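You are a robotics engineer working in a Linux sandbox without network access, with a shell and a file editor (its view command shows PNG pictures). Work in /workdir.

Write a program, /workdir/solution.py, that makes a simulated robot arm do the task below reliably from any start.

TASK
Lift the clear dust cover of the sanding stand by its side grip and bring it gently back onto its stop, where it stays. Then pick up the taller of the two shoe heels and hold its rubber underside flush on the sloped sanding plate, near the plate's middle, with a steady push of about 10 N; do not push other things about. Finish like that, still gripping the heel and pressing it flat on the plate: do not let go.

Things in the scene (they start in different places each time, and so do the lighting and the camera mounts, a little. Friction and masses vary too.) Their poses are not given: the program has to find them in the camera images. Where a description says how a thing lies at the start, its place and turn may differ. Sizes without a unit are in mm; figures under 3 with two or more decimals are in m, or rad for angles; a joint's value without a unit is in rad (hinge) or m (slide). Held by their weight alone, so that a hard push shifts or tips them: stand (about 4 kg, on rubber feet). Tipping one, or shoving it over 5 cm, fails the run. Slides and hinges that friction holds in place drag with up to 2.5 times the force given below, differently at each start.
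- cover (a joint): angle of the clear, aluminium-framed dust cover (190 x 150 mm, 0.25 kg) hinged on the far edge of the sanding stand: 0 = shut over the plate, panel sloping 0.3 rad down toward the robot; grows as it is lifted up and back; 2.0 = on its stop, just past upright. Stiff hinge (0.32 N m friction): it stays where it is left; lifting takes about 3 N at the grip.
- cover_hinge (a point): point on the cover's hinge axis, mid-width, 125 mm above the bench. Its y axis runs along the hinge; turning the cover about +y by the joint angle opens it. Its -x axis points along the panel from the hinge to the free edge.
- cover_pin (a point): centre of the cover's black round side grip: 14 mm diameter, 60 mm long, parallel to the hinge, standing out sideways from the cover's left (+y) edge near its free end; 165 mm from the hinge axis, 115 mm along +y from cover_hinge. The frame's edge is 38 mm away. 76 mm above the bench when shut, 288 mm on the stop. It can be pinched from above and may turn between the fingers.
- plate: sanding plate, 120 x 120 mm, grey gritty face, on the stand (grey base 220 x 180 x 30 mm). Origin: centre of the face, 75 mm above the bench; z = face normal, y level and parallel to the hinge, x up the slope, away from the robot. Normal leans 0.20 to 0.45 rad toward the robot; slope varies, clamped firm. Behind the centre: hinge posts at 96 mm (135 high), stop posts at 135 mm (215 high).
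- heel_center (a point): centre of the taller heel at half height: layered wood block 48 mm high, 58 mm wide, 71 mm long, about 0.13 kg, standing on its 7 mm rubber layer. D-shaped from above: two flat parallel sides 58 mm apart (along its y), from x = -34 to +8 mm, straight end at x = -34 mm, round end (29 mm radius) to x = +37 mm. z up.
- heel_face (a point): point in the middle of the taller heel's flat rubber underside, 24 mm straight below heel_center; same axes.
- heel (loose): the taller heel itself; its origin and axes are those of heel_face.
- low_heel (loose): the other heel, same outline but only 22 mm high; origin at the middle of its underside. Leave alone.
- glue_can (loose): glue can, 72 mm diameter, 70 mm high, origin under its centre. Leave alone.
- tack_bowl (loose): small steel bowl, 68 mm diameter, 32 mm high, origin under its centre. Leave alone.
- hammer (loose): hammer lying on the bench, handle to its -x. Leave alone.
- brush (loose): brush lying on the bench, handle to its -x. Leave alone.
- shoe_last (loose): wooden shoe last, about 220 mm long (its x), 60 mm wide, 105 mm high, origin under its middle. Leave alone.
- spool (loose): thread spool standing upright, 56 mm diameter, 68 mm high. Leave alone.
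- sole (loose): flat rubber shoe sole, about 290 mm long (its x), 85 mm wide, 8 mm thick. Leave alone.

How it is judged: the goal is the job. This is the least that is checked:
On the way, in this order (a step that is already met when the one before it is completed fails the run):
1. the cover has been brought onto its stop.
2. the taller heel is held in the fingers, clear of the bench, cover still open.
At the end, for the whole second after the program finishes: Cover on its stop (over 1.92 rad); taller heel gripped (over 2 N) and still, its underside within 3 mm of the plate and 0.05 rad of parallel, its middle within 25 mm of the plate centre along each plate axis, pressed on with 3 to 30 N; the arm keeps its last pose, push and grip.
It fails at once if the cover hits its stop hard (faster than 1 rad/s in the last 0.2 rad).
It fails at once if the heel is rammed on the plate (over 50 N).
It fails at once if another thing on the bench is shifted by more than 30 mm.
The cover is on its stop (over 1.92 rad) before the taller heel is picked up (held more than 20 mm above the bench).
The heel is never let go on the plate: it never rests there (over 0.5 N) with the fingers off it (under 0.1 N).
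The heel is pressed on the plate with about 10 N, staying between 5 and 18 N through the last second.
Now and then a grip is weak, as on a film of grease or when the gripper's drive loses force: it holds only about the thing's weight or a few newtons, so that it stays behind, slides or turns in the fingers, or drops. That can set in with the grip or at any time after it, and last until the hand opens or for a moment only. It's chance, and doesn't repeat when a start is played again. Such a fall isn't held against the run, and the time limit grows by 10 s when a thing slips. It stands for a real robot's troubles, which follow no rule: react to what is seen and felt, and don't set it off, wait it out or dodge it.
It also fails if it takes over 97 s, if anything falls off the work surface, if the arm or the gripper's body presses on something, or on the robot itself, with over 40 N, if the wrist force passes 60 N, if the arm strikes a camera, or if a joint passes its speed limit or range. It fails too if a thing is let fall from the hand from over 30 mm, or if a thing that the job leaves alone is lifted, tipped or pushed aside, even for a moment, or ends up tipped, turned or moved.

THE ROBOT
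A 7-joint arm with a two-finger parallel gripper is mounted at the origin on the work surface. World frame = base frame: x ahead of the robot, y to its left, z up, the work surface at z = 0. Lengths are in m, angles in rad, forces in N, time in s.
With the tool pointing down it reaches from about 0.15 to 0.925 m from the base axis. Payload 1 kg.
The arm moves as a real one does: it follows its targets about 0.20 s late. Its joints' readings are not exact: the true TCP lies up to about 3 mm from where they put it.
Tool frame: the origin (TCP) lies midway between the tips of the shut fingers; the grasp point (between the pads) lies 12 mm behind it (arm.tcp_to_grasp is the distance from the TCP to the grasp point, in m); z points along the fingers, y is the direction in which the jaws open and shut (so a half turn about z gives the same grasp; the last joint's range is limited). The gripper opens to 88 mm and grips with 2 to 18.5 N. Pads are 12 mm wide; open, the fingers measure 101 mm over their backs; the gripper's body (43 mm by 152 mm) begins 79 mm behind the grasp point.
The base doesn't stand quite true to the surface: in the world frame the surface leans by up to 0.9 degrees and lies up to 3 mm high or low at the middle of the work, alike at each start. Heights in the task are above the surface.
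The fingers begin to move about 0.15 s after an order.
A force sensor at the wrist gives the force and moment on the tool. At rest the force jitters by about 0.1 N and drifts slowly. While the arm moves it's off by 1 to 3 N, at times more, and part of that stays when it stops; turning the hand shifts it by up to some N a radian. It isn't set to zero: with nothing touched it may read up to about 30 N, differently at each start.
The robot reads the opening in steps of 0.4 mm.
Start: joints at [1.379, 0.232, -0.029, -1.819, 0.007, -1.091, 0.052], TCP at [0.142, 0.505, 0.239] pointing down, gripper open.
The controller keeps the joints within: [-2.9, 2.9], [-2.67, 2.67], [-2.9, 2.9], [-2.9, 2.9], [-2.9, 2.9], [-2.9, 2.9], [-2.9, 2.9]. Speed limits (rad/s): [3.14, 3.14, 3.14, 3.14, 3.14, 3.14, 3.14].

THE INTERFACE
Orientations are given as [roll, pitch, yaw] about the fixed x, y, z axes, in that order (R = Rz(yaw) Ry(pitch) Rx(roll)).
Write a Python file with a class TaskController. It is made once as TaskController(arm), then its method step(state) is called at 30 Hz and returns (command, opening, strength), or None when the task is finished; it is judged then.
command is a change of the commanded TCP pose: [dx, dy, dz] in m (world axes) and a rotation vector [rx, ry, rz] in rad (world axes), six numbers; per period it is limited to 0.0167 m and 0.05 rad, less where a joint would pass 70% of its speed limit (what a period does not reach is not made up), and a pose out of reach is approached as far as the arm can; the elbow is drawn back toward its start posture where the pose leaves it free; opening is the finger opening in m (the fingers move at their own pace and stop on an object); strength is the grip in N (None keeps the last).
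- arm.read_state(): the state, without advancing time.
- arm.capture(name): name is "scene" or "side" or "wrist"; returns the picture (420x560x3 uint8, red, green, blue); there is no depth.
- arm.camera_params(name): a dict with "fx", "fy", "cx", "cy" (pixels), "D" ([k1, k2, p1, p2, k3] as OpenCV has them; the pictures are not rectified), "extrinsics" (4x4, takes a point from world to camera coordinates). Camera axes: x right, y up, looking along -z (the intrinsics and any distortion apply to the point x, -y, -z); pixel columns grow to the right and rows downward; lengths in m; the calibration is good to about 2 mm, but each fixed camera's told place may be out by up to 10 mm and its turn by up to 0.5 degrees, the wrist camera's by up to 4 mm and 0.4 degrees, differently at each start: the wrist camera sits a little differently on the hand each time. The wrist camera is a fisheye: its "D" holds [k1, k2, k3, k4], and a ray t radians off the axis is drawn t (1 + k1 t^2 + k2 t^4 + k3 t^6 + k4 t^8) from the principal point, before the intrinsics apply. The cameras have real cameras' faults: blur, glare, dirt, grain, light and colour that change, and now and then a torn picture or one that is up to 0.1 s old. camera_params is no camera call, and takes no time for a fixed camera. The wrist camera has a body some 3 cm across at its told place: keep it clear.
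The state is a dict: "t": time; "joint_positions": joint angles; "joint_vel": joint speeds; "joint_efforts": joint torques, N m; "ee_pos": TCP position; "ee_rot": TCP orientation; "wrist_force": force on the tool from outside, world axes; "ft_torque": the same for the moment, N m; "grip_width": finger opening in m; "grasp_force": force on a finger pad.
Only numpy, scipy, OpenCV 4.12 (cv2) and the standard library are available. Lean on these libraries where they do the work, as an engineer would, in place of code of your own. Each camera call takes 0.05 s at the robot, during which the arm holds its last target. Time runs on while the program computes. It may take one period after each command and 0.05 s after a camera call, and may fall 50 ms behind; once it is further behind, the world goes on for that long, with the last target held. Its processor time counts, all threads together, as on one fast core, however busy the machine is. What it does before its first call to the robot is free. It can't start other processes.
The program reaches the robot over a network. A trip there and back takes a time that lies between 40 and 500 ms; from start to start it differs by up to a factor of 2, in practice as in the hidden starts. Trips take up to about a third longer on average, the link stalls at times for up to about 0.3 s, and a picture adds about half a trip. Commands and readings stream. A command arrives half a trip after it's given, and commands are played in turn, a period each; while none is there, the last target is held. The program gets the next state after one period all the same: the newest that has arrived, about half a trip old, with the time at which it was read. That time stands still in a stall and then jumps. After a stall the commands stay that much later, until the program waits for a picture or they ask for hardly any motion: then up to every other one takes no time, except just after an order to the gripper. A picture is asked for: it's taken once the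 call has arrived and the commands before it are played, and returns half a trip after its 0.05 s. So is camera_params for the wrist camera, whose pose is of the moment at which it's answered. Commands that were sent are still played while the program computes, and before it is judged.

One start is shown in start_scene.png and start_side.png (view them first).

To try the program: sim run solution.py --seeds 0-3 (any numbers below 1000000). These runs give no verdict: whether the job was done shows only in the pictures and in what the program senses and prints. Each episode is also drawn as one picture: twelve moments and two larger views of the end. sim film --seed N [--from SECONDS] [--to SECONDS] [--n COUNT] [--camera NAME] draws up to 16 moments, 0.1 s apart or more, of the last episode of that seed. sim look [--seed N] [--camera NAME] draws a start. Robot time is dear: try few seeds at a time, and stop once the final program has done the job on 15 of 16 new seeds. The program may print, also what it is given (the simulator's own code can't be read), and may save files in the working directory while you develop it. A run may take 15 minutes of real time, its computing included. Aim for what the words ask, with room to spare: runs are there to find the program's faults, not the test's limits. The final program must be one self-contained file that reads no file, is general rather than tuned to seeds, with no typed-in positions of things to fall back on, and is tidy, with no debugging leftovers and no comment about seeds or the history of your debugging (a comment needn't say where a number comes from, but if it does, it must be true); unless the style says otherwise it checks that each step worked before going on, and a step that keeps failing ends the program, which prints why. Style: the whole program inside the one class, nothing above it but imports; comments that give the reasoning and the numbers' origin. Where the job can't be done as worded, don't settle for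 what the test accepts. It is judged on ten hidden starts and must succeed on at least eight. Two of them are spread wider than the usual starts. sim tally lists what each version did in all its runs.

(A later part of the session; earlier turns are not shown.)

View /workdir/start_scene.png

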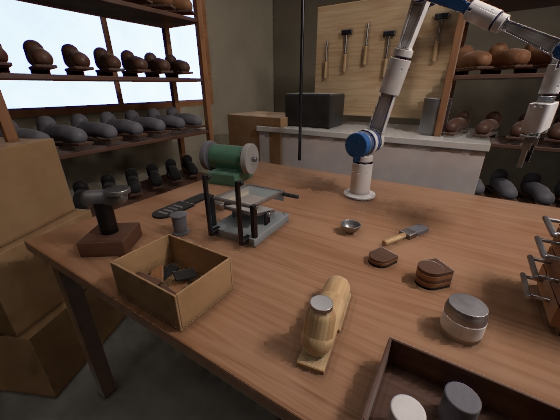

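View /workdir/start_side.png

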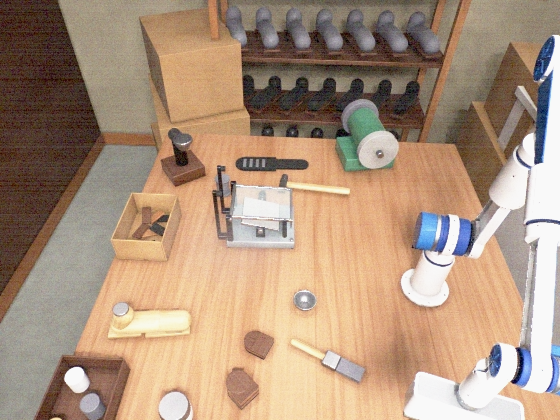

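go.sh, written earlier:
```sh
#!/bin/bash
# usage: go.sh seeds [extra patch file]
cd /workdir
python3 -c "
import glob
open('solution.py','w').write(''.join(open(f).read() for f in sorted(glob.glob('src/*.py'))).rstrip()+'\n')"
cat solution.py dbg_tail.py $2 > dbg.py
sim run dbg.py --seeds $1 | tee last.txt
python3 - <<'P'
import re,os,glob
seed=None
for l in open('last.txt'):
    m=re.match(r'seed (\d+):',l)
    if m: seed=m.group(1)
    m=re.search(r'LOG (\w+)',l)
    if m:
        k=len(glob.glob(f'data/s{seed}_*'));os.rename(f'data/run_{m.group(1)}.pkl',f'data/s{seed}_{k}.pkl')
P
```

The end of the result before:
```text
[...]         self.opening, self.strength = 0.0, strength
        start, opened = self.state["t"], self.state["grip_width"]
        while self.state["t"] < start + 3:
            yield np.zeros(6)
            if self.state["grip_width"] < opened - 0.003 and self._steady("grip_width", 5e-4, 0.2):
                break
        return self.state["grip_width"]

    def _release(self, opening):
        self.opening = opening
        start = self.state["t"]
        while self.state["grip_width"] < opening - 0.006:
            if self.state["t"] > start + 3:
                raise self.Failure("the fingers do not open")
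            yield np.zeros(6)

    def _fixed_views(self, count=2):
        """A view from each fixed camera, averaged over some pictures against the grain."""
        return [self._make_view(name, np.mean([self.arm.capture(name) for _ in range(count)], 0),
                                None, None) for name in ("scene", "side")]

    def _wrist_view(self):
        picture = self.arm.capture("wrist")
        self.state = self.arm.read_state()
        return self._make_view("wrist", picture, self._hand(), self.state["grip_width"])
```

```bash
cd /workdir && cat src/a_head.py src/b_const.py
```

```bash
cd /workdir && cat src/c_vision.py; cat go.sh; cat dbg_tail.py; cat summ.py; sim tally
```

```text
import itertools
from collections import deque
from types import SimpleNamespace

import cv2
import numpy as np
from scipy import ndimage
from scipy.spatial.transform import Rotation


class TaskController:
    """Opens the sanding stand's cover, then presses the taller heel flush on the plate.

    Things are found by fitting the outlines of small solid models to the pictures: roughly in
    the fixed cameras, finely in the wrist camera. Contacts are made by feel. The job is written
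    as a generator that yields one command per period.
    """

    class Failure(Exception):
        """A step that kept failing; the message says why."""

    DT = 1 / 30

    # The stand's frame lies on the bench under the plate's centre, x away from the robot.
    # Sizes are from the task, except the hinge's x, which was triangulated from wrist pictures.
    HINGE = np.array([0.090, 0.0, 0.125])
    PLATE = np.array([0.0, 0.0, 0.075])
    PIN_RADIUS = 0.165
    PIN_Y = 0.115
    SHUT_SLOPE = 0.3
    STOP = 2.0
    TALL, LOW, WIDTH = 0.048, 0.022, 0.058

    GRIP = 18.5  # the gripper's strongest: the pads' friction alone carries the push
    PUSH = 10.0
    # The turning pin rolls toward the fingertips, by a measured 6 mm per rad, so it is held deep.
    PIN_DEPTH, PIN_ROLL = 0.027, 0.006
    TIP_HEIGHT = 0.016  # fingertips above the heel's underside: room for it to slide in the grip
    GRIP_X = -0.002  # on the heel's flat sides, over its centre of mass
    APPROACH_OPENING = 0.076  # 9 mm to spare on each side, yet narrow enough to miss neighbours
    HOVER = 0.10  # fingertips above the bench: clears the heels, keeps the hand below the open pin
    # The cell's left boundary for the hand: a fixed cabinet's handles begin at y = 0.525
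    # (triangulated from wrist pictures) and are as high as the gripper's body at a pick.
    SIDE_LIMIT = 0.513
    SENSOR_BACK = 0.174  # force sensor to fingertips, from the measured moment per sideways force

    # Searched area: the bench ahead of the base, out to where the arm can still tilt its hand.
    CELL = 0.005
    GRID = (np.arange(0.20, 0.85, CELL), np.arange(-0.50, SIDE_LIMIT, CELL))
    WORKING_REACH = 0.78
    # Standard deviations of the cameras' mounting errors (m, rad): half the task's limits.
    MOUNT_SPREAD = {"wrist": [0.002] * 3 + [0.0035] * 3, "scene": [0.005] * 3 + [0.0045] * 3,
                    "side": [0.005] * 3 + [0.0045] * 3}

    def __init__(self, arm):
        self.arm = arm
        self.solids = self._stand_solids()
        self.heel_solids = self._heel_solids()
        self.state = arm.read_state()
        self.recent = deque([self.state], maxlen=30)
        # The commanded pose: x, y, z, yaw, and the tilt from pointing down about world x and y.
        self.target = np.r_[self.state["ee_pos"], self.state["ee_rot"][2], 0, 0]
        self.opening, self.strength = 0.088, self.GRIP
        self.lenses = {name: arm.camera_params(name) for name in self.MOUNT_SPREAD}
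        self.mount = np.linalg.inv(self.lenses["wrist"]["extrinsics"] @ self._hand())
        self.camera_errors = {name: np.zeros(6) for name in self.lenses}
        self.stand = None
        self.stand_views = []
        self.gripped = None  # the wrist view of the heel as it was gripped
        self.carried = False  # whether the hand has left the heel's place with it
        self.job = self._do_job()

    def step(self, state):
        self.state = state
        self.recent.append(state)
        try:
            return next(self.job), self.opening, self.strength
        except StopIteration:
            print("Done: cover on its stop, heel pressed flush on the plate.")
        except self.Failure as why:
            print(f"Stopped: {why}.")
        return None

    # ------------------------------------------------------------------ the job

    def _do_job(self):
        fixed = self._fixed_views()
        yield from self._find_stand(fixed)
        yield from self._open_cover()
        self._read_slope()
        heel = yield from self._find_heel(self._heel_places(fixed))
        for tries_left in reversed(range(4)):
            heel = yield from self._draw_clear(heel)
            trouble = yield from self._pick_heel(heel)
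            trouble = trouble or (yield from self._carry_to_plate())
            trouble = trouble or (yield from self._press())
            if not trouble:
                return
            if not tries_left:
                raise self.Failure(trouble)
            print(f"Trying again: {trouble}.")
            heel = yield from self._start_over(heel)

    # ------------------------------------------------------------------ the cover

    def _find_stand(self, fixed):
        self._locate_stand(fixed)
        # Two views a quarter turn apart also tell how the camera sits on the hand.
        front = self._aim(self._on_stand(0, 0.02, 0.09, tilt_y=-0.2), 0.38)
        yield from self._travel(self._raised(self.target, front[2]), front)
        self.stand_views += [*fixed, self._wrist_view()]
        yield from self._travel(self._aim(self._on_stand(0, 0.05, 0.09, np.pi / 2, -0.3), 0.31))
        # The fixed cameras may be out by 15 mm, more than the gap between neighbouring edges.
        x, y = self.stand["x"], self.stand["y"]
        self._look_at_stand([dict(x=x + dx, y=y + dy)
                             for dx, dy in itertools.product((-0.009, 0, 0.009), repeat=2)])

    def _locate_stand(self, fixed):
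        x, y, yaw = self._search_stand(fixed)
        self.stand = dict(x=x, y=y, z=0.0, yaw=yaw, lean_x=0.0, lean_y=0.0, slope=0.325, angle=0.0)
        starts = [dict(angle=angle) for angle in np.arange(0.05, 0.7, 0.12)]  # it may be ajar
        self.stand, found = self._best_fit(fixed, starts,
                                           dict(x=0.02, y=0.02, yaw=0.1, angle=0.1), calibrate=True)
        if found.get("stand", 0) < 0.4:
            raise self.Failure("the sanding stand is not to be seen")

    def _best_fit(self, views, starts, spreads, calibrate=False):
        """Fit the stand from several starts and keep the one that finds most of its edges."""
        return max((self._fit(views, self.solids, self._stand_parts, {**self.stand, **start},
                              spreads, (4, 2), 0.012, calibrate) for start in starts),
                   key=lambda fit: sum(fit[1].values()))

    def _look_at_stand(self, starts):
        """Take a wrist picture, and fit the stand and the cameras' mounts to all pictures."""
        for _ in range(3):
            views = self.stand_views + [self._wrist_view()]
            current = [view for view in views if view.name == "wrist" and not view.known]
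            stand, _ = self._best_fit(current, starts, dict(x=0.01, y=0.01, yaw=0.03, angle=0.05))
            # The bench is level and at z = 0 to within the task's 3 mm and 0.9 degrees.
            stand.update(z=0.0, lean_x=0.0, lean_y=0.0)
            spreads = dict(x=0.02, y=0.02, z=0.003, lean_x=0.008, lean_y=0.008, yaw=0.1, angle=0.1,
                           slope=0.05)
            stand, found = self._fit(views, self.solids, self._stand_parts, stand, spreads,
                                     (4, 3, 2, 1), calibrate=True)
            if min(found.get("stand", 0), found.get("cover", 0)) > 0.3:
                self.stand, self.stand_views = stand, views
                return
        raise self.Failure("the stand's outline does not match the wrist camera's pictures")

    def _look_at_cover(self, angles):
        """See at which of these angles the cover was left, and whether the stand moved with it."""
        for view in self.stand_views:
            view.known = view.known or {k: v for k, v in self.stand.items() if k != "slope"}
        views = [self._wrist_view(), *self._fixed_views(1)]
        shift = dict(x=0.005, y=0.005, yaw=0.02)
        stand, _ = self._best_fit(views, [dict(angle=a) for a in angles], dict(shift, angle=0.1))
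        self.stand, _ = self._fit(views, self.solids, self._stand_parts, stand,
                                  dict(shift, angle=0.1), (6, 4, 2, 1))
        self.stand_views += views

    def _read_slope(self):
        """The plate is grey on grey, so every slope in the task's range is tried as a start."""
        starts = [dict(slope=slope) for slope in np.linspace(0.22, 0.43, 6)]
        stand, _ = self._best_fit(self.stand_views, starts, dict(slope=0.05))
        self.stand["slope"] = np.clip(stand["slope"], 0.20, 0.45)

    def _pin_pose(self, angle, outward=0.0, above=0.0):
        """Hand pose that pinches the pin from above, with the camera on the side off the cover."""
        rise, radius = angle - self.SHUT_SLOPE, self.PIN_RADIUS + outward
        x, _, z = self.HINGE + radius * np.array([-np.cos(rise), 0, np.sin(rise)])
        return self._on_stand(x, self.PIN_Y + 0.002, z - self.PIN_DEPTH + above, np.pi / 2)

    def _open_cover(self):
        for _ in range(4):
            self.opening = 0.05
            above = self._pin_pose(self.stand["angle"], above=0.05)
            yield from self._travel(self._raised(above, self.target[2]), above)
            self._look_at_stand([{}])
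            start = angle = self.stand["angle"]
            if (yield from self._travel(self._pin_pose(angle), speed=0.08, guard=8)):
                zero = self._force()
                yield from self._grip(12.0)
                if self._pinching():
                    angle = yield from self._swing_cover(angle, zero)
            # A pin that slipped out may have left the cover anywhere on the way.
            lowest = angle - 0.1 if self._pinching() else start - 0.1
            yield from self._release(0.05)
            # The side view shows both the cover's angle and the plate's slope best.
            side = self._aim(self._on_stand(0, 0, 0.12, np.pi / 2, -0.55), 0.37)
            yield from self._travel(self._raised(self.target, side[2] + 0.02), side)
            self._look_at_cover(np.arange(angle, lowest, -0.08))
            if self.stand["angle"] > self.STOP - 0.03:
                return
            print(f"Trying again: the cover is at {self.stand['angle']:.2f} rad.")
        raise self.Failure("the cover could not be brought onto its stop")

    def _pinching(self):
        return abs(self.state["grip_width"] - 0.014) < 0.004  # the pin's diameter

    def _swing_cover(self, angle, zero):
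        """Lead the pin round the hinge until the stop is felt. Returns the angle reached."""
        turn = self._stand_parts(self.stand)["stand"][:3, :3]
        start, outward, rate = angle, 0.0, 0.0
        drag = deque([5.0], maxlen=15)  # until measured: the stiffest hinge, 0.8 N m at the pin
        while angle < self.STOP + 0.05:
            rise = angle - self.SHUT_SLOPE
            force = (self._force(3) - zero) @ turn
            pull = force @ (-np.cos(rise), 0, np.sin(rise))
            resistance = -force @ (np.sin(rise), 0, np.cos(rise))
            if not self._pinching() or np.linalg.norm(force) > 16:
                break
            if angle < self.STOP - 0.05:
                drag.append(resistance)
            elif resistance > np.median(drag) + 2.0:
                break
            # Give way along the radius, beyond the sensor's 2 N of error in motion.
            outward += 3e-4 * (pull - np.clip(pull, -2, 2)) * self.DT
            # Some 14 N at the raised pin would shift the stand, so the swing waits for a radial
            # load to ease, and meets the stop at 4.5 mm/s.
            rate = min(rate + 1.2 * self.DT, np.interp(abs(pull), (4, 8), (0.55, 0.1)),
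                       max(0.027, 2.0 * (self.STOP - 0.005 - angle)))
            angle += rate * self.DT
            yield self._command(self._pin_pose(angle, outward, self.PIN_ROLL * (angle - start)))
        # The target runs ahead of the hand; taking that back eases the push on the stop.
        yield self._command(self._pin_pose(angle - 0.3 * rate, outward,
                                           self.PIN_ROLL * (angle - start)))
        return angle

    # ------------------------------------------------------------------ the heel

    def _heel_parts(self, v):
        stretch = np.diag([1, 1, v["height"] / self.TALL, 1])
        return {"heel": self._pose((v["x"], v["y"], v["z"]), (0, 0, v["yaw"])) @ stretch}

    def _fit_heel(self, views, matches, least):
        """The heel that fits best, if it is the taller one and that share of its outline shows."""
        spreads = dict(x=0.01, y=0.01, z=0.003, yaw=0.2)
        fits = [self._fit(views, self.heel_solids, self._heel_parts,
                          dict(x=x, y=y, z=0.0, yaw=yaw, height=height), spreads, (4, 2, 1), 0.005)
                for _, x, y, yaw in matches for height in (self.TALL, self.LOW)]
        heel, found = max(fits, key=lambda fit: fit[1].get("heel", 0))
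        genuine = found.get("heel", 0) > least and heel["y"] < self.SIDE_LIMIT
        return heel if genuine and heel["height"] == self.TALL else None

    def _heel_places(self, views):
        return [matches[0][1:3] for matches in self._search_heels(views)]

    def _find_heel(self, places):
        """Look down on the likeliest places from high up, then closely at what seems to be it."""
        self.opening = self.APPROACH_OPENING
        for x, y in places[:4]:
            survey = self._aim(np.array([x, y, 0.02, self.stand["yaw"], 0, 0]), 0.48)
            yield from self._travel(*self._way_round(self.target, survey), survey)
            wide = self._wrist_view()
            for matches in self._search_heels([wide])[:3]:
                # Heels were seen to score 0.55 to 0.85, shadows and clutter mostly less.
                heel = self._fit_heel([wide], matches, 0.53)
                heel = heel and (yield from self._look_at_heel(heel, [wide]))
                if heel:
                    return heel
        raise self.Failure("the taller heel is not to be found standing on the bench")

    def _look_at_heel(self, heel, views):
        """Refine a heel's place from just above it; a second height shifts any glare."""
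        near = np.array([heel["x"], heel["y"], heel["z"]])
        for height in (self.HOVER, self.HOVER - 0.02):
            above = self._heel_pose(heel, height)
            yield from self._travel(*self._way_round(self.target, above), above)
            view = self._wrist_view()
            # Glare on its top can spoil the match, so where it was last seen is tried as well.
            matches = [(0, heel["x"], heel["y"], heel["yaw"]),
                       *self._match_heel(view, near, 0.02, 0.002, 48)]
            seen = self._fit_heel(views + [view], matches, 0.43)
            if seen:
                return seen
        return None

    def _heel_pose(self, heel, tip_height, lean=None):
        """Hand pose across the heel's flat sides, the way round that is nearer the stand's yaw.

        Unless a lean is given, the hand leans just enough to stay inside SIDE_LIMIT.
        """
        if lean is None:
            lean = next((lean for lean in np.arange(0, 0.3, 0.05)
< truncated lines 285-305 >
...]
        x, y, _ = self._apply(np.linalg.inv(stand), low[:3])
        # The hand reaches 0.11 from its axis; the raised pin ends at x = 0.11, y = 0.145.
        shaft = self._apply(stand, (min(x, -0.04) if abs(y) < 0.27 else x, y, 0))[:2]
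        return [np.r_[shaft, z, low[3:]] for z in (start[2], end[2])]

    def _straddle(self, heel):
        """Lower the open fingers round the heel, slowly enough to stop on a touch."""
        yield from self._travel(self._heel_pose(heel, self.TALL + 0.012), speed=0.15)
        return (yield from self._travel(self._heel_pose(heel, self.TIP_HEIGHT), speed=0.025,
                                        guard=6))

    def _draw_clear(self, heel):
        """A heel too near the cabinet for an upright hand is first drawn in with a leaning one."""
        for tries_left in reversed(range(4)):
            if self._overreach(heel) <= 0:
                return heel
            if not tries_left:
                raise self.Failure("the heel could not be drawn clear of the cabinet")
            shift = self._overreach(heel) + 0.012
            self.opening = 0.088
            if (yield from self._straddle(heel)):
                yield from self._grip(8.0)
                steps = ((0, 0.005), (shift, 0.005), (shift, 0.001))
                yield from self._travel(*(self.target + (0, -dy, dz, 0, 0, 0) for dy, dz in steps),
                                        speed=0.04)
                heel = {**heel, "y": heel["y"] - shift}
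                yield from self._release(0.088)
            back = -0.05 * self._matrix(self.target)[:3, 2]
            yield from self._travel(self.target + np.r_[back, 0, 0, 0], speed=0.1, settle=False)
            heel = yield from self._start_over(heel)

    def _pick_heel(self, heel):
        """This and the next steps return what went wrong, or None."""
        if not (yield from self._straddle(heel)):
            return "the hand touched something on the way down to the heel"
        if abs((yield from self._grip(self.GRIP)) - self.WIDTH) > 0.004:
            return "the fingers did not close on the heel's flat sides"
        self.gripped = self._wrist_view()
        self.gripped.turned = np.cos(heel["yaw"] - self.target[3]) < 0
        # Checked at 15 mm, from where a heel that slips out still lands upright, then at the top.
        for height in (self.TIP_HEIGHT + 0.015, self.HOVER):
            yield from self._travel(self._heel_pose(heel, height), speed=0.12)
            trouble = self._check_held()
            if trouble:
                return trouble
        return None

    def _holding(self):
        return abs(self.state["grip_width"] - self.WIDTH) < 0.006

    def _check_held(self):
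        if not self._holding():
            return "the heel left the fingers"
        slide, pitch = self._slip_in_hand(self.gripped, self._wrist_view())
        if abs(slide) > 0.005 or abs(pitch) > 0.1:
            return "the heel moved in the fingers"
        if self._force(3, "grasp_force") < self.GRIP / 3:
            return "the grip has lost its force"
        return None

    def _on_plate(self, gap):
        """Hand pose that holds the heel's underside this far over the plate's middle.

        The jaws lie along the plate's level axis, so that an error in the slope, the least
        certain angle, is one by which the heel can turn between the pads.
        """
        plate = self._stand_parts(self.stand)["plate"]
        normal = plate[:3, 2]
        tilt = np.cross((0, 0, 1), normal)[:2] * np.arccos(normal[2]) / np.hypot(*normal[:2])
        return np.r_[self._apply(plate, (0, 0, self.TIP_HEIGHT + gap)), self.stand["yaw"], tilt]

    def _lane(self):
        """Waypoints from beside the stand to over the plate, in front of the open cover."""
        over = self._on_plate(0.03)
        # The hand tilts late: tilted near the base, the wrist is almost straight, thus singular.
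        return [self._on_stand(-0.07, 0.19, self.HOVER + 0.01),
                np.r_[self._on_stand(-0.04, 0.11, 0.135)[:4], over[4:] / 3], over]

    def _carry_to_plate(self):
        self.carried = True
        yield from self._travel(*self._lane(), speed=0.25, watch=self._holding)
        return self._check_held()

    def _touch(self, speed, distance, zero):
        """Creep along the fingers until a touch is felt. False if there is none that far on."""
        forward = self._matrix(self.target)[:3, 2]
        for _ in range(round(distance / speed / self.DT)):
            if (zero - self._force(2)) @ forward > 1.5:
                return True
            yield self._command(self.target + np.r_[forward * speed * self.DT, 0, 0, 0])
        return False

    def _press(self):
        """Press with PUSH newtons, and rock the hand until the heel bears on its whole underside."""
        # 12 mm covers the errors of the grip's depth, the plate's height and its slope together.
        if not (yield from self._travel(self._on_plate(0.012), speed=0.04, guard=5)):
            return "the heel met the plate too early"
        yield from self._wait(0.4)
        zero, zero_moment = self._force(9), self._force(9, "ft_torque")
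        # The contact gives a measured 5 N/mm and the arm answers 0.4 s late, so a creep of
        # 3 mm/s overshoots to a little under the wanted push.
        if not (yield from self._touch(0.003, 0.021, zero)):
            return "the plate was not felt"
        touched = self.state["ee_pos"]
        yield from self._wait(0.5)
        rocked, side, rate = np.zeros(2), np.zeros(2), np.array([0.008, 0.025])
        calm = 0
        for _ in range(round(16 / self.DT)):
            turn = self._hand()[:3, :3]
            force = (self._force(4) - zero) @ turn
            moment = (self._force(4, "ft_torque") - zero_moment) @ turn
            push = -force[2]
            sunk = (self.state["ee_pos"] - touched) @ turn[:, 2]
            if not self._holding():
                return "the heel left the fingers"
            # Tipping down from an edge lowers the hand by a few mm; more is the pads sliding.
            if sunk > 0.005 + 0.02 * np.abs(rocked).sum():
                return "the heel slides in the fingers when pressed"
            # The moment about the underside's middle, per push, is how far off centre it bears:
            # 29 mm or more on an edge, less only if it lies flat.
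            lever = np.array([0, 0, self.SENSOR_BACK + self.TIP_HEIGHT])
            off = (moment - np.cross(lever, force))[:2] / max(push, 1)
            # Both tolerances widen once they are met, so that noise does not restart the motion.
            tipped = (np.abs(off) > (0.021 if calm else 0.016)) & (rate > 0.0006)
            wrong_push = abs(push - self.PUSH) > (1.2 if calm else 0.5)
            # The joints stick and slip by some N as they move, so the job is done only when
            # all has stayed well for over a second with the target at rest.
            calm = 0 if tipped.any() or wrong_push else calm + 1
            if calm > 40 and self._steady("wrist_force", 1.5, 0.6):
                return None
            rock = np.sign(off) * tipped * (push > 6)
            # Flat is a window of only some 0.005 rad: rock slower each time it is overshot.
            rate[rock * side < 0] /= 3
            side = np.where(rock, rock, side)
            rocked += rock * rate * self.DT
            if np.any(np.abs(rocked) > (0.05, 0.25)):
                return "the heel does not come to lie flat"
            # 0.16 mm/s per N closes the force loop at 0.8 per s, slow enough for that lag.
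            advance = turn[:, 2] * 1.6e-4 * np.clip(self.PUSH - push, -15, 15) * (not calm)
            tilt = turn[:2, :2] @ (rock * rate)
            yield self._command(self.target + np.r_[advance, 0, tilt] * self.DT)
        return "the push does not settle"

    def _start_over(self, heel):
        """Put the heel back where it stood, if it is still held, let go, and find it afresh."""
        if self.carried and self._holding():
            # Never let go over the plate. The way back is slower, since the grip may be weak.
            yield from self._travel(*self._lane()[::-1], self._heel_pose(heel, self.HOVER),
                                    speed=0.2, watch=self._holding)
            self.carried = not self._holding()
        if self.gripped and self._holding():
            yield from self._set_down(heel)
        dropped, dropped_at = self.carried, self.state["ee_pos"][:2]
        self.gripped, self.carried = None, False
        yield from self._release(self.APPROACH_OPENING)
        yield from self._travel(self._raised(self.target, self.HOVER), settle=False)
        if dropped:
            yield from self._travel(self._raised(self._lane()[0], self.target[2]))
        seen = None if dropped else (yield from self._look_at_heel(heel, []))
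        return seen or (yield from self._find_heel([dropped_at]
                                                   + self._heel_places(self._fixed_views())))

    def _set_down(self, heel):
        slide, pitch = self._slip_in_hand(self.gripped, self._wrist_view())
        lowest = self.TIP_HEIGHT + slide + 0.037 * abs(np.sin(pitch))
        yield from self._travel(self._heel_pose(heel, lowest + 0.006), speed=0.12)
        yield from self._touch(0.008, 0.01, self._force())

    # ------------------------------------------------------------------ moving and feeling

    def _hand(self):
        """The hand's pose as the robot reads it."""
        return self._pose(self.state["ee_pos"],
                          Rotation.from_euler("xyz", self.state["ee_rot"]).as_rotvec())

    @classmethod
    def _matrix(cls, pose):
        return (cls._pose(pose[:3], (*pose[4:], 0)) @ cls._pose(turn=(0, 0, pose[3]))
                @ cls._pose(turn=(np.pi, 0, 0)))

    def _on_stand(self, x, y, z, yaw=0.0, tilt_x=0.0, tilt_y=0.0):
        """A hand pose given in the stand's frame."""
        stand = self._stand_parts(self.stand)["stand"]
        return np.r_[self._apply(stand, (x, y, z)), self.stand["yaw"] + yaw,
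                     stand[:2, :2] @ (tilt_x, tilt_y)]

    @staticmethod
    def _raised(pose, height):
        return np.r_[pose[:2], max(pose[2], height), pose[3:]]

    def _aim(self, pose, distance):
        """Back off from a pose until the camera sees its point above the fingers, this far away."""
        point = self._apply(self.mount, distance * np.array([0, np.sin(0.19), -np.cos(0.19)]))
        return np.r_[pose[:3] - self._matrix(pose)[:3, :3] @ point, pose[3:]]

    def _force(self, count=6, key="wrist_force"):
        return np.mean([state[key] for state in list(self.recent)[-count:]], 0)

    def _command(self, pose):
        turn = self._matrix(pose)[:3, :3] @ self._matrix(self.target)[:3, :3].T
        change = np.r_[pose[:3] - self.target[:3], Rotation.from_matrix(turn).as_rotvec()]
        self.target = np.array(pose)
        return change

    def _wait(self, seconds):
        for _ in range(round(seconds / self.DT)):
            yield np.zeros(6)

    def _travel(self, *poses, speed=0.35, guard=None, watch=None, settle=True):
        """Move through the poses, rounding the corners.

        Stops short and returns False if the force changes by more than guard, or watch() fails.
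        """
        corners = np.array([self.target, *poses])
        legs = np.diff(corners, axis=0)
        # 1.2 rad/s of the hand keeps the joints under the controller's 2.2 rad/s.
        times = np.r_[0, np.cumsum(np.maximum(np.linalg.norm(legs[:, :3], axis=1) / speed,
                                              np.linalg.norm(legs[:, 3:], axis=1) / 1.2) + 1e-6)]
        ticks = np.arange(-7, times[-1] / self.DT + 8) * self.DT
        path = np.stack([np.interp(ticks, times, column) for column in corners.T], 1)
        path = ndimage.convolve1d(path, np.hanning(15) / np.hanning(15).sum(), 0, mode="nearest")
        zero = self._force()
        for command in itertools.chain(map(self._command, path), self._settle() if settle else ()):
            yield command
            touched = guard and np.linalg.norm(self._force(3) - zero) > guard
            if touched or (watch and not watch()):
                # The target runs ahead of the hand: take it back to just above where that was.
                yield from self._travel(np.r_[self.state["ee_pos"] + (0, 0, 0.005), self.target[3:]])
                return False
        return True

    def _steady(self, key, tolerance, seconds):
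        """Whether a reading has stayed within the tolerance for that long."""
        values = [state[key] for state in self.recent if state["t"] >= self.state["t"] - seconds]
        fresh = self.state["t"] > self.recent[-2]["t"]
        return fresh and len(values) > 2 and np.ptp(values, axis=0).max() < tolerance

    def _settle(self):
        """Wait for the arm to arrive, making up for motion that the controller left out."""
        for _ in range(3):
            for tick in range(90):
                goal, hand = self._matrix(self.target), self._hand()
                miss = goal[:3, 3] - hand[:3, 3]
                twist = Rotation.from_matrix(goal[:3, :3] @ hand[:3, :3].T).as_rotvec()
                if np.linalg.norm(miss) < 0.003 and np.linalg.norm(twist) < 0.01:
                    if self._steady("ee_pos", 4e-4, 0.11):
                        return
                elif tick > 40 and self._steady("ee_pos", 4e-4, 0.4):
                    break
                yield np.zeros(6)
            if np.linalg.norm(miss) > 0.05:
                break
            for _ in range(15):
                yield np.r_[miss, twist] / 15
        raise self.Failure("the arm does not reach its target")

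    def _grip(self, strength):
        """Close the fingers and return the width at which they stop."""
        self.opening, self.strength = 0.0, strength
        start, opened = self.state["t"], self.state["grip_width"]
        while self.state["t"] < start + 3:
            yield np.zeros(6)
            if self.state["grip_width"] < opened - 0.003 and self._steady("grip_width", 5e-4, 0.2):
                break
        return self.state["grip_width"]

    def _release(self, opening):
        self.opening = opening
        start = self.state["t"]
        while self.state["grip_width"] < opening - 0.006:
            if self.state["t"] > start + 3:
                raise self.Failure("the fingers do not open")
            yield np.zeros(6)

    def _fixed_views(self, count=2):
        """A view from each fixed camera, averaged over some pictures against the grain."""
        return [self._make_view(name, np.mean([self.arm.capture(name) for _ in range(count)], 0),
                                None, None) for name in ("scene", "side")]

    def _wrist_view(self):
        picture = self.arm.capture("wrist")
        self.state = self.arm.read_state()
        return self._make_view("wrist", picture, self._hand(), self.state["grip_width"])
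```

```text
    # ------------------------------------------------------------------ geometry

    @staticmethod
    def _pose(xyz=(0, 0, 0), turn=(0, 0, 0)):
        """4x4 pose from a position and a rotation vector."""
        pose = np.eye(4)
        pose[:3, :3] = cv2.Rodrigues(np.array(turn, float))[0]
        pose[:3, 3] = xyz
        return pose

    @staticmethod
    def _apply(pose, points):
        return np.asarray(points) @ pose[:3, :3].T + pose[:3, 3]

    @classmethod
    def _prism(cls, part, outline, z0, z1, place=None, dark=False, rim=False, weight=1.0):
        """A convex solid: an anticlockwise outline drawn out from z0 to z1, fixed to a part.

        dark: it is darker than its background. rim: its top face's border shows as an edge
        even where it is no silhouette. weight 0: it only hides other things.
        """
        outline = np.asarray(outline, float)
        place = np.eye(4) if place is None else place
        n = len(outline)
        low, top = (cls._apply(place, np.c_[outline, np.full(n, z)]) for z in (z0, z1))
        up = place[:3, 2]
        sides = np.cross(np.roll(low, -1, 0) - low, up)
        normals = np.vstack([sides / np.linalg.norm(sides, axis=1)[:, None], up, -up])
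        i = np.arange(n)
        return SimpleNamespace(
            part=part, dark=dark, weight=weight, normals=normals,
            offsets=np.sum(normals * np.vstack([low, top[0], low[0]]), 1),
            starts=np.vstack([top, low, low]),
            ends=np.vstack([np.roll(top, -1, 0), np.roll(low, -1, 0), top]),
            faces=np.c_[np.tile(i, 3), np.r_[np.full(n, n), np.full(n, n + 1), (i - 1) % n]],
            rim=np.r_[np.full(n, rim), np.zeros(2 * n, bool)],
            centre=(low.mean(0) + top.mean(0)) / 2)

    @classmethod
    def _box(cls, part, x, y, z, **style):
        (x0, x1), (y0, y1) = sorted(x), sorted(y)
        return cls._prism(part, [(x0, y0), (x1, y0), (x1, y1), (x0, y1)], *z, **style)

    @staticmethod
    def _circle(radius, count, start=0.0, span=2 * np.pi, closed=False):
        angle = start + np.linspace(0, span, count, endpoint=closed)
        return radius * np.c_[np.cos(angle), np.sin(angle)]

    @classmethod
    def _stand_solids(cls):
        """The task's sizes, completed and trimmed for rounded edges by fitting wrist pictures."""
        def along_y(x, z):
            return cls._pose((x, 0, z), (-np.pi / 2, 0, 0))

        bar = (-0.0055, 0.005)
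        solids = [
            cls._box("stand", (-0.109, 0.109), (-0.090, 0.090), (0.002, 0.029)),  # base
            cls._box("plate", (-0.060, 0.060), (-0.060, 0.060), (-0.008, 0.0), rim=True),
            cls._prism("stand", cls._circle(0.013, 12), -0.105, -0.080, along_y(0, 0.066),
                       dark=True),  # clamp knob
            cls._prism("cover", cls._circle(0.0065, 12), 0.085, 0.143, along_y(-cls.PIN_RADIUS, 0),
                       dark=True, weight=2.0),  # pin
            cls._box("cover", (-0.190, -0.1845), (-0.077, 0.077), bar),  # front bar
            cls._box("cover", (-0.190, -0.187), (-0.075, 0.075), (-0.032, -0.005), weight=0),  # lip
            cls._box("cover", (-0.005, 0.005), (-0.090, 0.090), bar, weight=0)]  # axle
        for s in (-1, 1):
            # Side bar, hinge post, stop post, the plate's bracket and the stop's bumper.
            solids.append(cls._box("cover", (-0.190, 0.0), (s * 0.0715, s * 0.077), bar))
            for x, (y0, y1), top in (((0.088, 0.1045), (0.0765, 0.0885), 0.135),
                                     ((0.1305, 0.141), (0.0555, 0.0655), 0.214),
                                     ((-0.0145, 0.0145), (0.065, 0.069), 0.077)):
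                solids.append(cls._box("stand", x, (s * y0, s * y1), (0.030, top), dark=True))
            solids.append(cls._prism("stand", cls._circle(0.0085, 12), 0.1155, 0.130,
                                     cls._pose((0, s * 0.060, 0.2045), (0, np.pi / 2, 0)), dark=True))
        return solids

    @classmethod
    def _heel_outline(cls):
        arc = cls._circle(0.029, 11, -np.pi / 2, np.pi, closed=True) + (0.008, 0)
        return np.vstack([arc, [(-0.034, 0.029), (-0.034, -0.029)]])

    @classmethod
    def _heel_solids(cls):
        """The rubber layer and the wood are separate, as the line between them is a strong edge."""
        return [cls._prism("heel", cls._heel_outline(), 0, 0.007),
                cls._prism("heel", cls._heel_outline(), 0.007, cls.TALL, rim=True)]

    @classmethod
    def _hand_solids(cls, width):
        """Fingers, their slides and the body, a little oversize, to mask what they hide."""
        solids = [cls._box("hand", (-0.022, 0.022), (-0.08, 0.08), (-0.14, -0.090), weight=0)]
        for s in (-1, 1):
            inner = s * (width / 2 - 0.003)
            for half, thick, z in ((0.009, 0.016, (-0.045, 0.003)), (0.012, 0.024, (-0.09, -0.04)),
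                                   (0.018, 0.045, (-0.09, -0.068))):
                solids.append(cls._box("hand", (-half, half), (inner, inner + s * thick), z,
                                       weight=0))
        return solids

    def _stand_parts(self, v):
        """Poses of the stand's parts for the values v."""
        stand = self._pose((v["x"], v["y"], v["z"]), (v["lean_x"], v["lean_y"], 0))
        stand = stand @ self._pose(turn=(0, 0, v["yaw"]))
        return {"stand": stand,
                "plate": stand @ self._pose(self.PLATE, (0, -v["slope"], 0)),
                "cover": stand @ self._pose(self.HINGE, (0, v["angle"] - self.SHUT_SLOPE, 0))}

    # ------------------------------------------------------------------ pictures

    def _make_view(self, name, picture, hand, width):
        """Channels are logarithms, so that contrasts do not depend on the exposure."""
        smooth = cv2.GaussianBlur(picture.astype(np.float32), (0, 0), 0.7)
        # The floor keeps the grain in black areas from counting as contrast.
        r, g, b = cv2.split(np.log(smooth + 0.15 * smooth.mean() + 4))
        channels = cv2.merge([(r + g + b) / 3, r - b, 2 * g - r - b])  # light, warmth, yellowness
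        # Wood grain and sensor grain make up most of the small steps between nearby pixels.
        # Edges are measured against them, which trusts colour only where it is clean.
        steps = np.vstack([(channels[3::4, :-3:4] - channels[:-3:4, :-3:4]).reshape(-1, 3),
                           (channels[:-3:4, 3::4] - channels[:-3:4, :-3:4]).reshape(-1, 3)])
        size = np.linalg.norm(steps, axis=1)
        grain = np.cov(steps[size <= np.quantile(size, 0.8)].T) + np.diag([0.02, 0.01, 0.005]) ** 2
        whitening = np.linalg.cholesky(np.linalg.inv(grain)).astype(np.float32)
        lens = self.lenses[name]
        pose = hand @ self.mount if name == "wrist" else np.linalg.inv(lens["extrinsics"])
        return SimpleNamespace(name=name, picture=picture, channels=channels, lens=lens,
                               grain=np.sqrt(np.diag(grain)), whitening=whitening,
                               pose=pose, hand=hand, width=width, known={})

    def _camera_pose(self, view, errors=None):
        """The camera's told pose, corrected by its mounting error as far as that is known."""
        error = self.camera_errors[view.name] if errors is None else errors
        return view.pose @ self._pose(error[:3], error[3:])

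    @classmethod
    def _project(cls, view, camera, points):
        local = (points - camera[:3, 3]) @ camera[:3, :3]
        x, y, z = local[..., 0], -local[..., 1], np.maximum(-local[..., 2], 1e-3)
        lens, k = view.lens, view.lens["D"]
        radius = np.hypot(x, y) + 1e-9
        if view.name == "wrist":
            t = np.arctan2(radius, z)
            drawn = t * np.polyval([*k[::-1], 1], t * t)
        else:  # these lenses have radial distortion only
            t = np.minimum(radius / z, 2.0)
            drawn = t * np.polyval([k[4], k[1], k[0], 1], t * t)
        return np.stack([lens["cx"] + lens["fx"] * drawn * x / radius,
                         lens["cy"] + lens["fy"] * drawn * y / radius], -1)

    @staticmethod
    def _sample(image, pixels, border=cv2.BORDER_REPLICATE):
        rows = pixels.reshape(len(pixels), -1, 2).astype(np.float32)
        values = cv2.remap(image, rows, None, cv2.INTER_LINEAR, borderMode=border)
        return values.reshape(pixels.shape[:-1] + image.shape[2:])

    @staticmethod
    def _in_frame(view, pixels, margin=4):
        size = np.array(view.picture.shape[1::-1])
        return np.all((pixels > margin) & (pixels < size - 1 - margin), -1)

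    # ------------------------------------------------------------------ fine fit

    def _visible_edges(self, view, solids, parts, spacing):
        """Points along the model's edges that this view can see, with outward image normals."""
        camera = self._camera_pose(view)
        if view.name == "wrist":
            solids = solids + self._hand_solids(view.width)
            parts = {**parts, "hand": view.hand}
        inverse = {name: np.linalg.inv(pose) for name, pose in parts.items()}
        eyes = {name: self._apply(pose, camera[:3, 3]) for name, pose in inverse.items()}
        groups = []
        for index, solid in enumerate(solids):
            if not solid.weight:
                continue
            facing = (solid.normals @ eyes[solid.part] > solid.offsets)[solid.faces]
            silhouette = facing[:, 0] != facing[:, 1]
            edges = np.flatnonzero(silhouette | (solid.rim & facing[:, 1]))
            spans = (solid.ends - solid.starts)[edges]
            lengths = np.linalg.norm(spans, axis=1)
            counts = np.ceil(lengths / spacing).astype(int)
            which = np.repeat(np.arange(len(edges)), counts)
            share = np.concatenate([(np.arange(c) + 0.5) / c for c in counts])
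            local = solid.starts[edges][which] + share[:, None] * spans[which]
            step = (spans / counts[:, None])[which]
            pose = parts[solid.part]
            groups.append((local, self._apply(pose, local), step @ pose[:3, :3].T,
                           np.tile(self._apply(pose, solid.centre), (len(local), 1)),
                           np.full(len(local), index), solid.dark & silhouette[edges][which],
                           solid.weight * (lengths / counts / spacing)[which]))
        local, world, step, centre, owner, dark, weight = map(np.concatenate, zip(*groups))
        pixels = self._project(view, camera, world)
        keep = self._in_frame(view, pixels)
        for index, solid in enumerate(solids):
            # Clip each line of sight against the solid's faces.
            eye = eyes[solid.part]
            rate = (self._apply(inverse[solid.part], world) - eye) @ solid.normals.T
            reach = (solid.offsets - solid.normals @ eye) / np.where(rate == 0, 1e-12, rate)
            enter = np.where(rate < 0, reach, 0).max(1)
            leave = np.where(rate >= 0, reach, 1).min(1)
            keep &= (enter >= np.minimum(leave, 0.999)) | (owner == index)
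        along = self._project(view, camera, world + step) - pixels
        normal = along[:, ::-1] * (1, -1) / (np.linalg.norm(along, axis=1)[:, None] + 1e-9)
        outward = np.sum(normal * (pixels - self._project(view, camera, centre)), 1)
        normal[outward < 0] *= -1
        return SimpleNamespace(
            local=local[keep], pixels=pixels[keep], along=along[keep], normal=normal[keep],
            dark=dark[keep], weight=weight[keep],
            part=np.array([solid.part for solid in solids])[owner[keep]])

    def _edge_profiles(self, view, edges, offsets):
        """Strength (0 to 1) of the picture's edge at each offset across each model edge."""
        across = np.r_[offsets[0] - 1, offsets, offsets[-1] + 1]
        pixels = (edges.pixels[:, None, None] + across[:, None, None] * edges.normal[:, None, None]
                  + np.linspace(-0.4, 0.4, 5)[:, None] * edges.along[:, None, None])
        values = self._sample(view.channels, pixels).mean(2)
        change = values[:, 2:] - values[:, :-2]
        strength = np.linalg.norm(change @ view.whitening, axis=2)
        strength[edges.dark[:, None] & (change[..., 0] < 0)] *= 0.4
        return strength ** 3 / (strength ** 3 + 3.5 ** 3)  # half-way at 3.5 times the grain

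    def _fit(self, views, solids, parts_of, values, spreads, windows, spacing=0.008,
             calibrate=False):
        """Move the model until its edges lie on the pictures' edges.

        values: all the model's numbers; spreads: the standard deviation of those that may change;
        windows: how far (pixels) edges are sought in each round. With calibrate, the cameras'
        mounting errors are fitted too. Returns the new values and, for each part, the share of
        its outline that was found in the pictures.
        """
        names = list(spreads)
        cameras = sorted({view.name for view in views}) if calibrate else []
        prior = np.r_[[values[n] for n in names], np.zeros(6 * len(cameras))]
        x = np.concatenate([prior[:len(names)], *(self.camera_errors[c] for c in cameras)])
        spread = np.concatenate([list(spreads.values()), *(self.MOUNT_SPREAD[c] for c in cameras)])

        def unpack(x):
            errors = dict(zip(cameras, x[len(names):].reshape(-1, 6)))
            return {**values, **dict(zip(names, x))}, errors

        def predict(x, seen):
            numbers, errors = unpack(x)
            rows = []
            for view, edges in seen:
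                world = np.empty_like(edges.local)
                for name, pose in parts_of({**numbers, **view.known}).items():
                    world[edges.part == name] = self._apply(pose, edges.local[edges.part == name])
                pixels = self._project(view, self._camera_pose(view, errors.get(view.name)), world)
                rows.append(np.sum((pixels - edges.pixels) * edges.normal, 1))
            return np.concatenate(rows)

        for window in windows:
            numbers, errors = unpack(x)
            self.camera_errors.update(errors)
            seen = [(view, self._visible_edges(view, solids, parts_of({**numbers, **view.known}),
                                               spacing)) for view in views]
            seen = [(view, edges) for view, edges in seen if len(edges.local)]
            if not seen:
                return numbers, {}
            offsets = np.arange(-2 * window - 4, 2 * window + 5.0)
            profile = np.vstack([self._edge_profiles(*pair, offsets) for pair in seen])
            before, after = np.roll(profile, 1, 1), np.roll(profile, -1, 1)
            peak = (profile > before) & (profile >= after)
            peak[:, [0, -1]] = False
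            bend = np.minimum(before + after - 2 * profile, -1e-6)
            place = offsets + np.where(peak, (before - after) / (2 * bend), 0)
            weight = np.concatenate([edges.weight for _, edges in seen])
            jacobian = np.stack([predict(x + 1e-5 * e, seen) / 1e-5 for e in np.eye(len(x))], 1)
            move = np.zeros(len(x))
< truncated lines 268-310 >
...epdims=True)
            return values / (np.linalg.norm(values, axis=1, keepdims=True) + 1e-9)

        moves = [(0.0, 0.0), *itertools.product(np.arange(-0.012, 0.029, 0.002),
                                                np.arange(-0.48, 0.49, 0.04))]
        likeness = detail(now, moves) @ detail(before, moves[:1])[0]
        best = np.argmax(likeness)
        return moves[best if likeness[best] > max(0.4, likeness[0] + 0.15) else 0]

    # ------------------------------------------------------------------ coarse search

    def _scan(self, view, feature, points):
        """Mean of a feature image over each set of model points, at every cell of the bench grid.

        points: (sets, points, 3). The image is laid flat on each height that occurs, which turns
        moving the model into shifting arrays.
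        """
        pad = 40
        xs, ys = (axis[0] + self.CELL * np.arange(-pad, len(axis) + pad) for axis in self.GRID)
        grid = np.stack(np.meshgrid(xs, ys, [0.0], indexing="ij"), -1)[:, :, 0]
        camera = self._camera_pose(view)
        layers = {z: self._sample(feature, self._project(view, camera, grid + (0, 0, z)),
                                  cv2.BORDER_CONSTANT) for z in np.unique(points[..., 2])}
        nx, ny = map(len, self.GRID)
        total = np.zeros((len(points), nx, ny), np.float32)
        for score, model in zip(total, points):
            for (i, j), z in zip(pad + np.rint(model[:, :2] / self.CELL).astype(int), model[:, 2]):
                score += layers[z][i:i + nx, j:j + ny]
        return total / points.shape[1]

    def _bench_colour(self, view):
        """Most of the reachable area is bare bench, so the median there is its colour."""
        grid = np.stack(np.meshgrid(self.GRID[0][::4], self.GRID[1][::4], [0.0]), -1).reshape(-1, 3)
        pixels = self._project(view, self._camera_pose(view), grid)
        return np.median(self._sample(view.channels, pixels[self._in_frame(view, pixels)]), 0)

    def _search_stand(self, views):
        """The stand is a grey slab on orange wood, with four thin black posts at its back."""
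        yaws = np.arange(-0.8, 0.81, 0.08)
        posts = [(x, y * s, z) for s in (-1, 1) for x, y, top in ((0.096, 0.083, 0.135),
                 (0.135, 0.060, 0.215)) for z in np.arange(0.045, top, 0.02)]
        slab = [(x, y, 0.03) for x in np.linspace(-0.1, 0.1, 6) for y in np.linspace(-.08, .08, 5)]
        around = ([(x, y, 0.03) for x in (-0.135, 0.16) for y in np.linspace(-0.09, 0.09, 5)]
                  + [(x, y, 0.03) for x in np.linspace(-0.1, 0.1, 6) for y in (-0.125, 0.125)])
        posts, slab, around = (np.array([Rotation.from_euler("z", yaw).apply(points)
                                         for yaw in yaws]).round(4)
                               for points in (posts, slab, around))
        total = 0
        for view in views:
            light, warmth, _ = cv2.split(view.channels)
            thin_dark = cv2.morphologyEx(light, cv2.MORPH_BLACKHAT, np.ones((9, 9))).clip(0, 0.7)
            bench = self._bench_colour(view)[1]
            grey = np.clip((bench - cv2.GaussianBlur(warmth, (0, 0), 1.5)) / 0.3, 0, 1)
            score = (2 * self._scan(view, thin_dark, posts) + self._scan(view, grey, slab)
                     - self._scan(view, grey, around))
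            # The two cameras may disagree by some 15 mm; the blur keeps the peak's middle highest.
            total = total + ndimage.maximum_filter(score, (1, 5, 5)) + 0.2 * score
        k, i, j = np.unravel_index(np.argmax(total), total.shape)
        return self.GRID[0][i], self.GRID[1][j], yaws[k]

    def _match_heel(self, view, near, reach, step, turns):
        """The best distinct matches (score, x, y, yaw) of the taller heel's silhouette nearby."""
        outline = self._heel_outline()
        outline = np.vstack([outline[:11], np.linspace(outline[10], outline[11], 5)[1:-1],
                             np.linspace(outline[11], outline[12], 7)[:-1],
                             np.linspace(outline[12], outline[0], 5)[:-1]])
        spans = np.roll(outline, -1, 0) - outline
        middle = (outline + spans / 2) @ (1, 1j)
        tangent = spans @ (1, 1j) / np.linalg.norm(spans, axis=1)
        yaws = np.linspace(-np.pi, np.pi, turns, endpoint=False)
        turn = np.exp(1j * yaws)[:, None]
        middle, tangent = near[0] + 1j * near[1] + middle * turn, tangent * turn
        camera = self._camera_pose(view)
        # A side that faces the camera ends at the bench, one that faces away at the top.
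        facing = np.real((camera[0, 3] + 1j * camera[1, 3] - middle) * np.conj(-1j * tangent)) > 0
        points = np.stack([middle.real, middle.imag, near[2] + np.where(facing, 0, self.TALL)], -1)
        pixels = self._project(view, camera, points)
        per_x, per_y = ((self._project(view, camera, points + 1e-3 * e) - pixels) / 1e-3
                        for e in np.eye(3)[:2])
        along = per_x * tangent.real[..., None] + per_y * tangent.imag[..., None]
        size = np.linalg.norm(along, axis=-1)
        normal = along[..., ::-1] * (-1, 1) / size[..., None]
        axis = np.arange(-reach, reach + step / 2, step)
        shifts = np.stack(np.meshgrid(axis, axis), -1).reshape(-1, 2)
        pixels = pixels + np.einsum("sk,kyip->syip", shifts, np.stack([per_x, per_y]))
        gap = max(1.5, 0.7 * step * np.median(size))
        channels = cv2.GaussianBlur(view.channels, (0, 0), gap / 2)
        change = (self._sample(channels, pixels + gap * normal)
                  - self._sample(channels, pixels - gap * normal))
        # The bench outside is yellower than the heel, and lighter unless it lies in shadow.
        match = (np.tanh(change[..., 2] / (0.02 + view.grain[2])) + 0.5 * np.tanh(change[..., 0] / 0.2)
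                 + np.tanh(np.linalg.norm(change @ view.whitening, axis=-1) / 5)) / 2.5
        match *= self._in_frame(view, pixels)
        score = np.sum(match * size, -1) / np.sum(size, -1)
        cube = score.reshape(len(axis), len(axis), turns)
        peaks = cube == ndimage.maximum_filter(cube, (7, 7, 5), mode=("nearest", "nearest", "wrap"))
        return sorted(((score[s, k], *(near[:2] + shifts[s]), yaws[k])
                       for s, k in np.argwhere(peaks.reshape(score.shape))), reverse=True)[:4]

    def _search_heels(self, views):
        """Places that may hold the taller heel, likeliest first; for each, its best matches."""
        inner = np.array([[(*p, 0.025) for p in np.vstack([self._circle(0.016, 6), (0, 0)])]])
        ring = np.array([[(*p, 0.025) for p in self._circle(0.065, 16)]])
        blobs = 0
        for view in views:
            # A heel is a brown patch, darker than the bench within two heel lengths around it.
            smooth = cv2.GaussianBlur(view.channels, (0, 0), 2)
            span = 111 if view.name == "wrist" else 55
            lack = cv2.morphologyEx(smooth, cv2.MORPH_BLACKHAT, np.ones((span, span)))
            brown = (np.clip(lack[..., 0] / 0.4, 0, 1) * np.clip(lack[..., 2] / 0.1, 0, 1)
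                     * np.clip(2 * smooth[..., 1] / self._bench_colour(view)[1] - 0.4, 0, 1))
            blob = self._scan(view, brown, inner) - self._scan(view, brown, ring)
            blobs = blobs + ndimage.maximum_filter(blob[0], 3)
        blobs = ndimage.gaussian_filter(blobs, 1.5)
        grid = np.stack(np.meshgrid(*self.GRID, [0.0], indexing="ij"), -1)[:, :, 0]
        beside = self._apply(np.linalg.inv(self._stand_parts(self.stand)["stand"]), grid)
        free = np.any(np.abs(beside[..., :2] - (0.03, 0)) > (0.16, 0.12), -1)
        peaks = (blobs == ndimage.maximum_filter(blobs, 13)) & (blobs > 0.05) & free
        peaks &= np.linalg.norm(grid, axis=-1) < self.WORKING_REACH
        ranked = []
        for blob, near in sorted(zip(blobs[peaks], grid[peaks]), key=lambda peak: -peak[0])[:6]:
            whole = [view for view in views if self._in_frame(
                view, self._project(view, self._camera_pose(view), near + (0, 0, 0.025)), 20)]
            if whole:
                # A heel's shadow can draw the blob aside by most of its length.
                reach = 0.045 if whole[0].name == "wrist" else 0.024
                matches = [self._match_heel(view, near, reach, 0.003, 24) for view in whole]
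                score = np.mean([best[0][0] for best in matches]) + blob / len(whole) / 3
                ranked.append((score, max(matches)))
        return [matches for _, matches in sorted(ranked, reverse=True)]

#!/bin/bash
# usage: go.sh seeds [extra patch file]
cd /workdir
python3 -c "
import glob
open('solution.py','w').write(''.join(open(f).read() for f in sorted(glob.glob('src/*.py'))).rstrip()+'\n')"
cat solution.py dbg_tail.py $2 > dbg.py
sim run dbg.py --seeds $1 | tee last.txt
python3 - <<'P'
import re,os,glob
seed=None
for l in open('last.txt'):
    m=re.match(r'seed (\d+):',l)
    if m: seed=m.group(1)
    m=re.search(r'LOG (\w+)',l)
    if m:
        k=len(glob.glob(f'data/s{seed}_*'));os.rename(f'data/run_{m.group(1)}.pkl',f'data/s{seed}_{k}.pkl')
P


_Base = TaskController
import pickle, time, hashlib, inspect
np.set_printoptions(precision=4, suppress=True, linewidth=170)
class TaskController(_Base):
    def __init__(s, arm):
        s.V=[];s.L=[];s.F=[];s.tag=None;s.phase=None
        super().__init__(arm)
    def _make_view(s,*a):
        v=super()._make_view(*a);s.V.append(v);v.t=s.state['t'];return v
    def _fit(s,views,solids,parts_of,values,spreads,windows,*a,**k):
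        r=super()._fit(views,solids,parts_of,values,spreads,windows,*a,**k)
        s.F.append(dict(t=s.state['t'],views=[[id(w) for w in s.V].index(id(v)) for v in views],start=dict(values),out=r,free=list(spreads),err={n:e.copy() for n,e in s.camera_errors.items()},parts=parts_of(r[0]),windows=windows))
        return r
    def step(s,st):
        try: r=super().step(st)
        except Exception:
            import traceback;print(traceback.format_exc());r=None
        g=s.job;names=[]
        while g is not None and g.gi_frame is not None:
            names.append(g.gi_code.co_name);g=g.gi_yieldfrom
        s.L.append((st,s.target.copy(),names,s.opening))
        if st['t']>getattr(s,'LIMIT',104): r=None
        if r is None or (st['t']>94.5 and not hasattr(s,'early')):
            s.early=1
            h=hashlib.md5(np.array([s.L[0][0]['wrist_force']]).tobytes()+str(time.time()).encode()).hexdigest()[:6]
            V=[dict(name=v.name,picture=np.uint8(v.picture),hand=v.hand,width=v.width,t=v.t,known=v.known) for v in s.V]
            pickle.dump(dict(V=V,L=s.L,F=s.F,lenses=s.lenses,mount=s.mount,stand=s.stand,notes=getattr(s,'notes',None)),open(f'data/run_{h}.pkl','wb'))
            print('LOG',h)
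        return r
    def _touch(s,speed,distance,zero):
        s.notes=dict(zero=zero,zt=s._force(9,'ft_torque'),t=s.state['t'])
        return (yield from super()._touch(speed,distance,zero))
    def _slip_in_hand(s,a,b):
        r=super()._slip_in_hand(a,b)
        if any(r): print('slip',round(s.state['t'],1),np.array(r),'gf',round(s.state['grasp_force'],1))
        return r
from rep import *
for tag in sys.argv[1:]:
    d=pickle.load(open(f'data/{tag}.pkl','rb'));L=d['L'];c=blank();N=d['notes'];s=d['stand']
    print(tag,f"T={L[-1][0]['t']:.1f}",'stand',np.array([s[k] for k in('x','y','z','yaw','lean_x','lean_y','slope','angle')]))
    F=[f for f in d['F'] if 'lean_x' in f['free']]
    print('   fits',*[f"a{f['out'][0]['angle']:.3f} s{f['out'][0]['slope']:.3f} "+'/'.join(f"{f['out'][1].get(k,0):.2f}" for k in('stand','cover','plate'))+' |' for f in F],'mount',np.round(F[-1]['err']['wrist']*1000,1))
    H={}
    for f in d['F']:
        if 'heel' in f['out'][1]:
            k=(f['views'][-1],(round(f['start']['x']/.15),round(f['start']['y']/.1)) if 'height' in f['start'] else 0)
            if k not in H or f['out'][1]['heel']>H[k]['out'][1]['heel']: H[k]=f
    print('   heel',*[(f"h{f['out'][0]['height']*1000:.0f}z{f['out'][0]['z']*1000:.0f}({f['out'][0]['x']:.3f},{f['out'][0]['y']:.3f})" if 'height' in f['start'] else f"[x{f['out'][0]['x']*1000:.1f} z{f['out'][0]['z']*1000:.1f} p{f['out'][0]['pitch']:.2f}]")+f":{f['out'][1]['heel']:.2f}" for f in H.values()])
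    i=[i for i,l in enumerate(L) if '_swing_cover' in l[2]]
    if i:
        g0=[k for k,l in enumerate(L) if '_grip' in l[2]][0];F0=np.mean([L[k][0]['wrist_force'] for k in range(g0-3,g0+2)],0)
        f=np.linalg.norm([L[k][0]['wrist_force']-F0 for k in range(i[0],min(i[-1]+14,len(L)))],axis=1);Si=np.linalg.inv(c._stand_parts(s)['stand']);q=c._apply(Si,L[i[-1]][1][:3])+[0,0,.016]-c.HINGE
        print(f"   swing max {f[:-25].max():.1f} stop {f[-25:].max():.1f} end cmd angle {np.arctan2(q[2],-q[0])+.3:.3f}",end='')
    X=[l for l in L if l[2][-1:]==['_press']]
    if X and N:
        R=hand(X[-1][0])[:3,:3];Fs=(np.array([l[0]['wrist_force'] for l in X])-N['zero'])@R;T=(np.array([l[0]['ft_torque'] for l in X[-20:]])-N['zt']).mean(0)@R;f=Fs[-20:].mean(0)
        n=c._stand_parts(s)['plate'][:3,:3]
        print(f"   press {X[-1][0]['t']-X[0][0]['t']:.1f}s peak {-Fs[:,2].min():.1f} F",np.round(f,1),'off mm',np.round((T-np.cross([0,0,.19],f))[:2]/-f[2]*1000),'tool axis in plate',(-R[:,2]@n)[:2],'face',np.round(c._apply(np.linalg.inv(c._stand_parts(s)['plate']),X[-1][0]['ee_pos']+R[:,2]*.016)*1000,1),'gf',round(X[-1][0]['grasp_force'],1),end='')
    print()
version 1, p0.py: 1 runs, on seeds 0; peak wrist force 0 N, highest fall 0 mm, largest shift of a thing to be left alone 0 mm
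version 2, survey.py: 2 runs, on seeds 0-1; peak wrist force 0 N, highest fall 0 mm, largest shift of a thing to be left alone 0 mm
version 3, fixed.py: 12 runs, on seeds 2-13; peak wrist force 0 N, highest fall 0 mm, largest shift of a thing to be left alone 0 mm
version 4, dbg.py: 1 runs, on seeds 1; peak wrist force 15 N, highest fall 0 mm, largest shift of a thing to be left alone 0 mm
version 5, dbg.py: 1 runs, on seeds 1; peak wrist force 18 N, highest fall 0 mm, largest shift of a thing to be left alone 0 mm
version 6, dbg.py: 3 runs, on seeds 0,2-3; peak wrist force 18 N, highest fall 0 mm, largest shift of a thing to be left alone 0 mm
version 7, dbg.py: 4 runs, on seeds 3,122,168,177; peak wrist force 18 N, highest fall 0 mm, largest shift of a thing to be left alone 0 mm
version 8, dbg.py: 1 runs, on seeds 122; peak wrist force 9 N, highest fall 0 mm, largest shift of a thing to be left alone 0 mm
version 9, dbg.py: 6 runs, on seeds 4-7,122,177; peak wrist force 20 N, highest fall 0 mm, largest shift of a thing to be left alone 0 mm
version 10, dbg.py: 1 runs, on seeds 2; peak wrist force 1 N, highest fall 0 mm, largest shift of a thing to be left alone 0 mm
version 11, dbg.py: 1 runs, on seeds 8; peak wrist force 15 N, highest fall 0 mm, largest shift of a thing to be left alone 0 mm
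version 12, dbg.py: 1 runs, on seeds 9; peak wrist force 9 N, highest fall 45 mm, largest shift of a thing to be left alone 1 mm
The program as it stands hasn't run.
```

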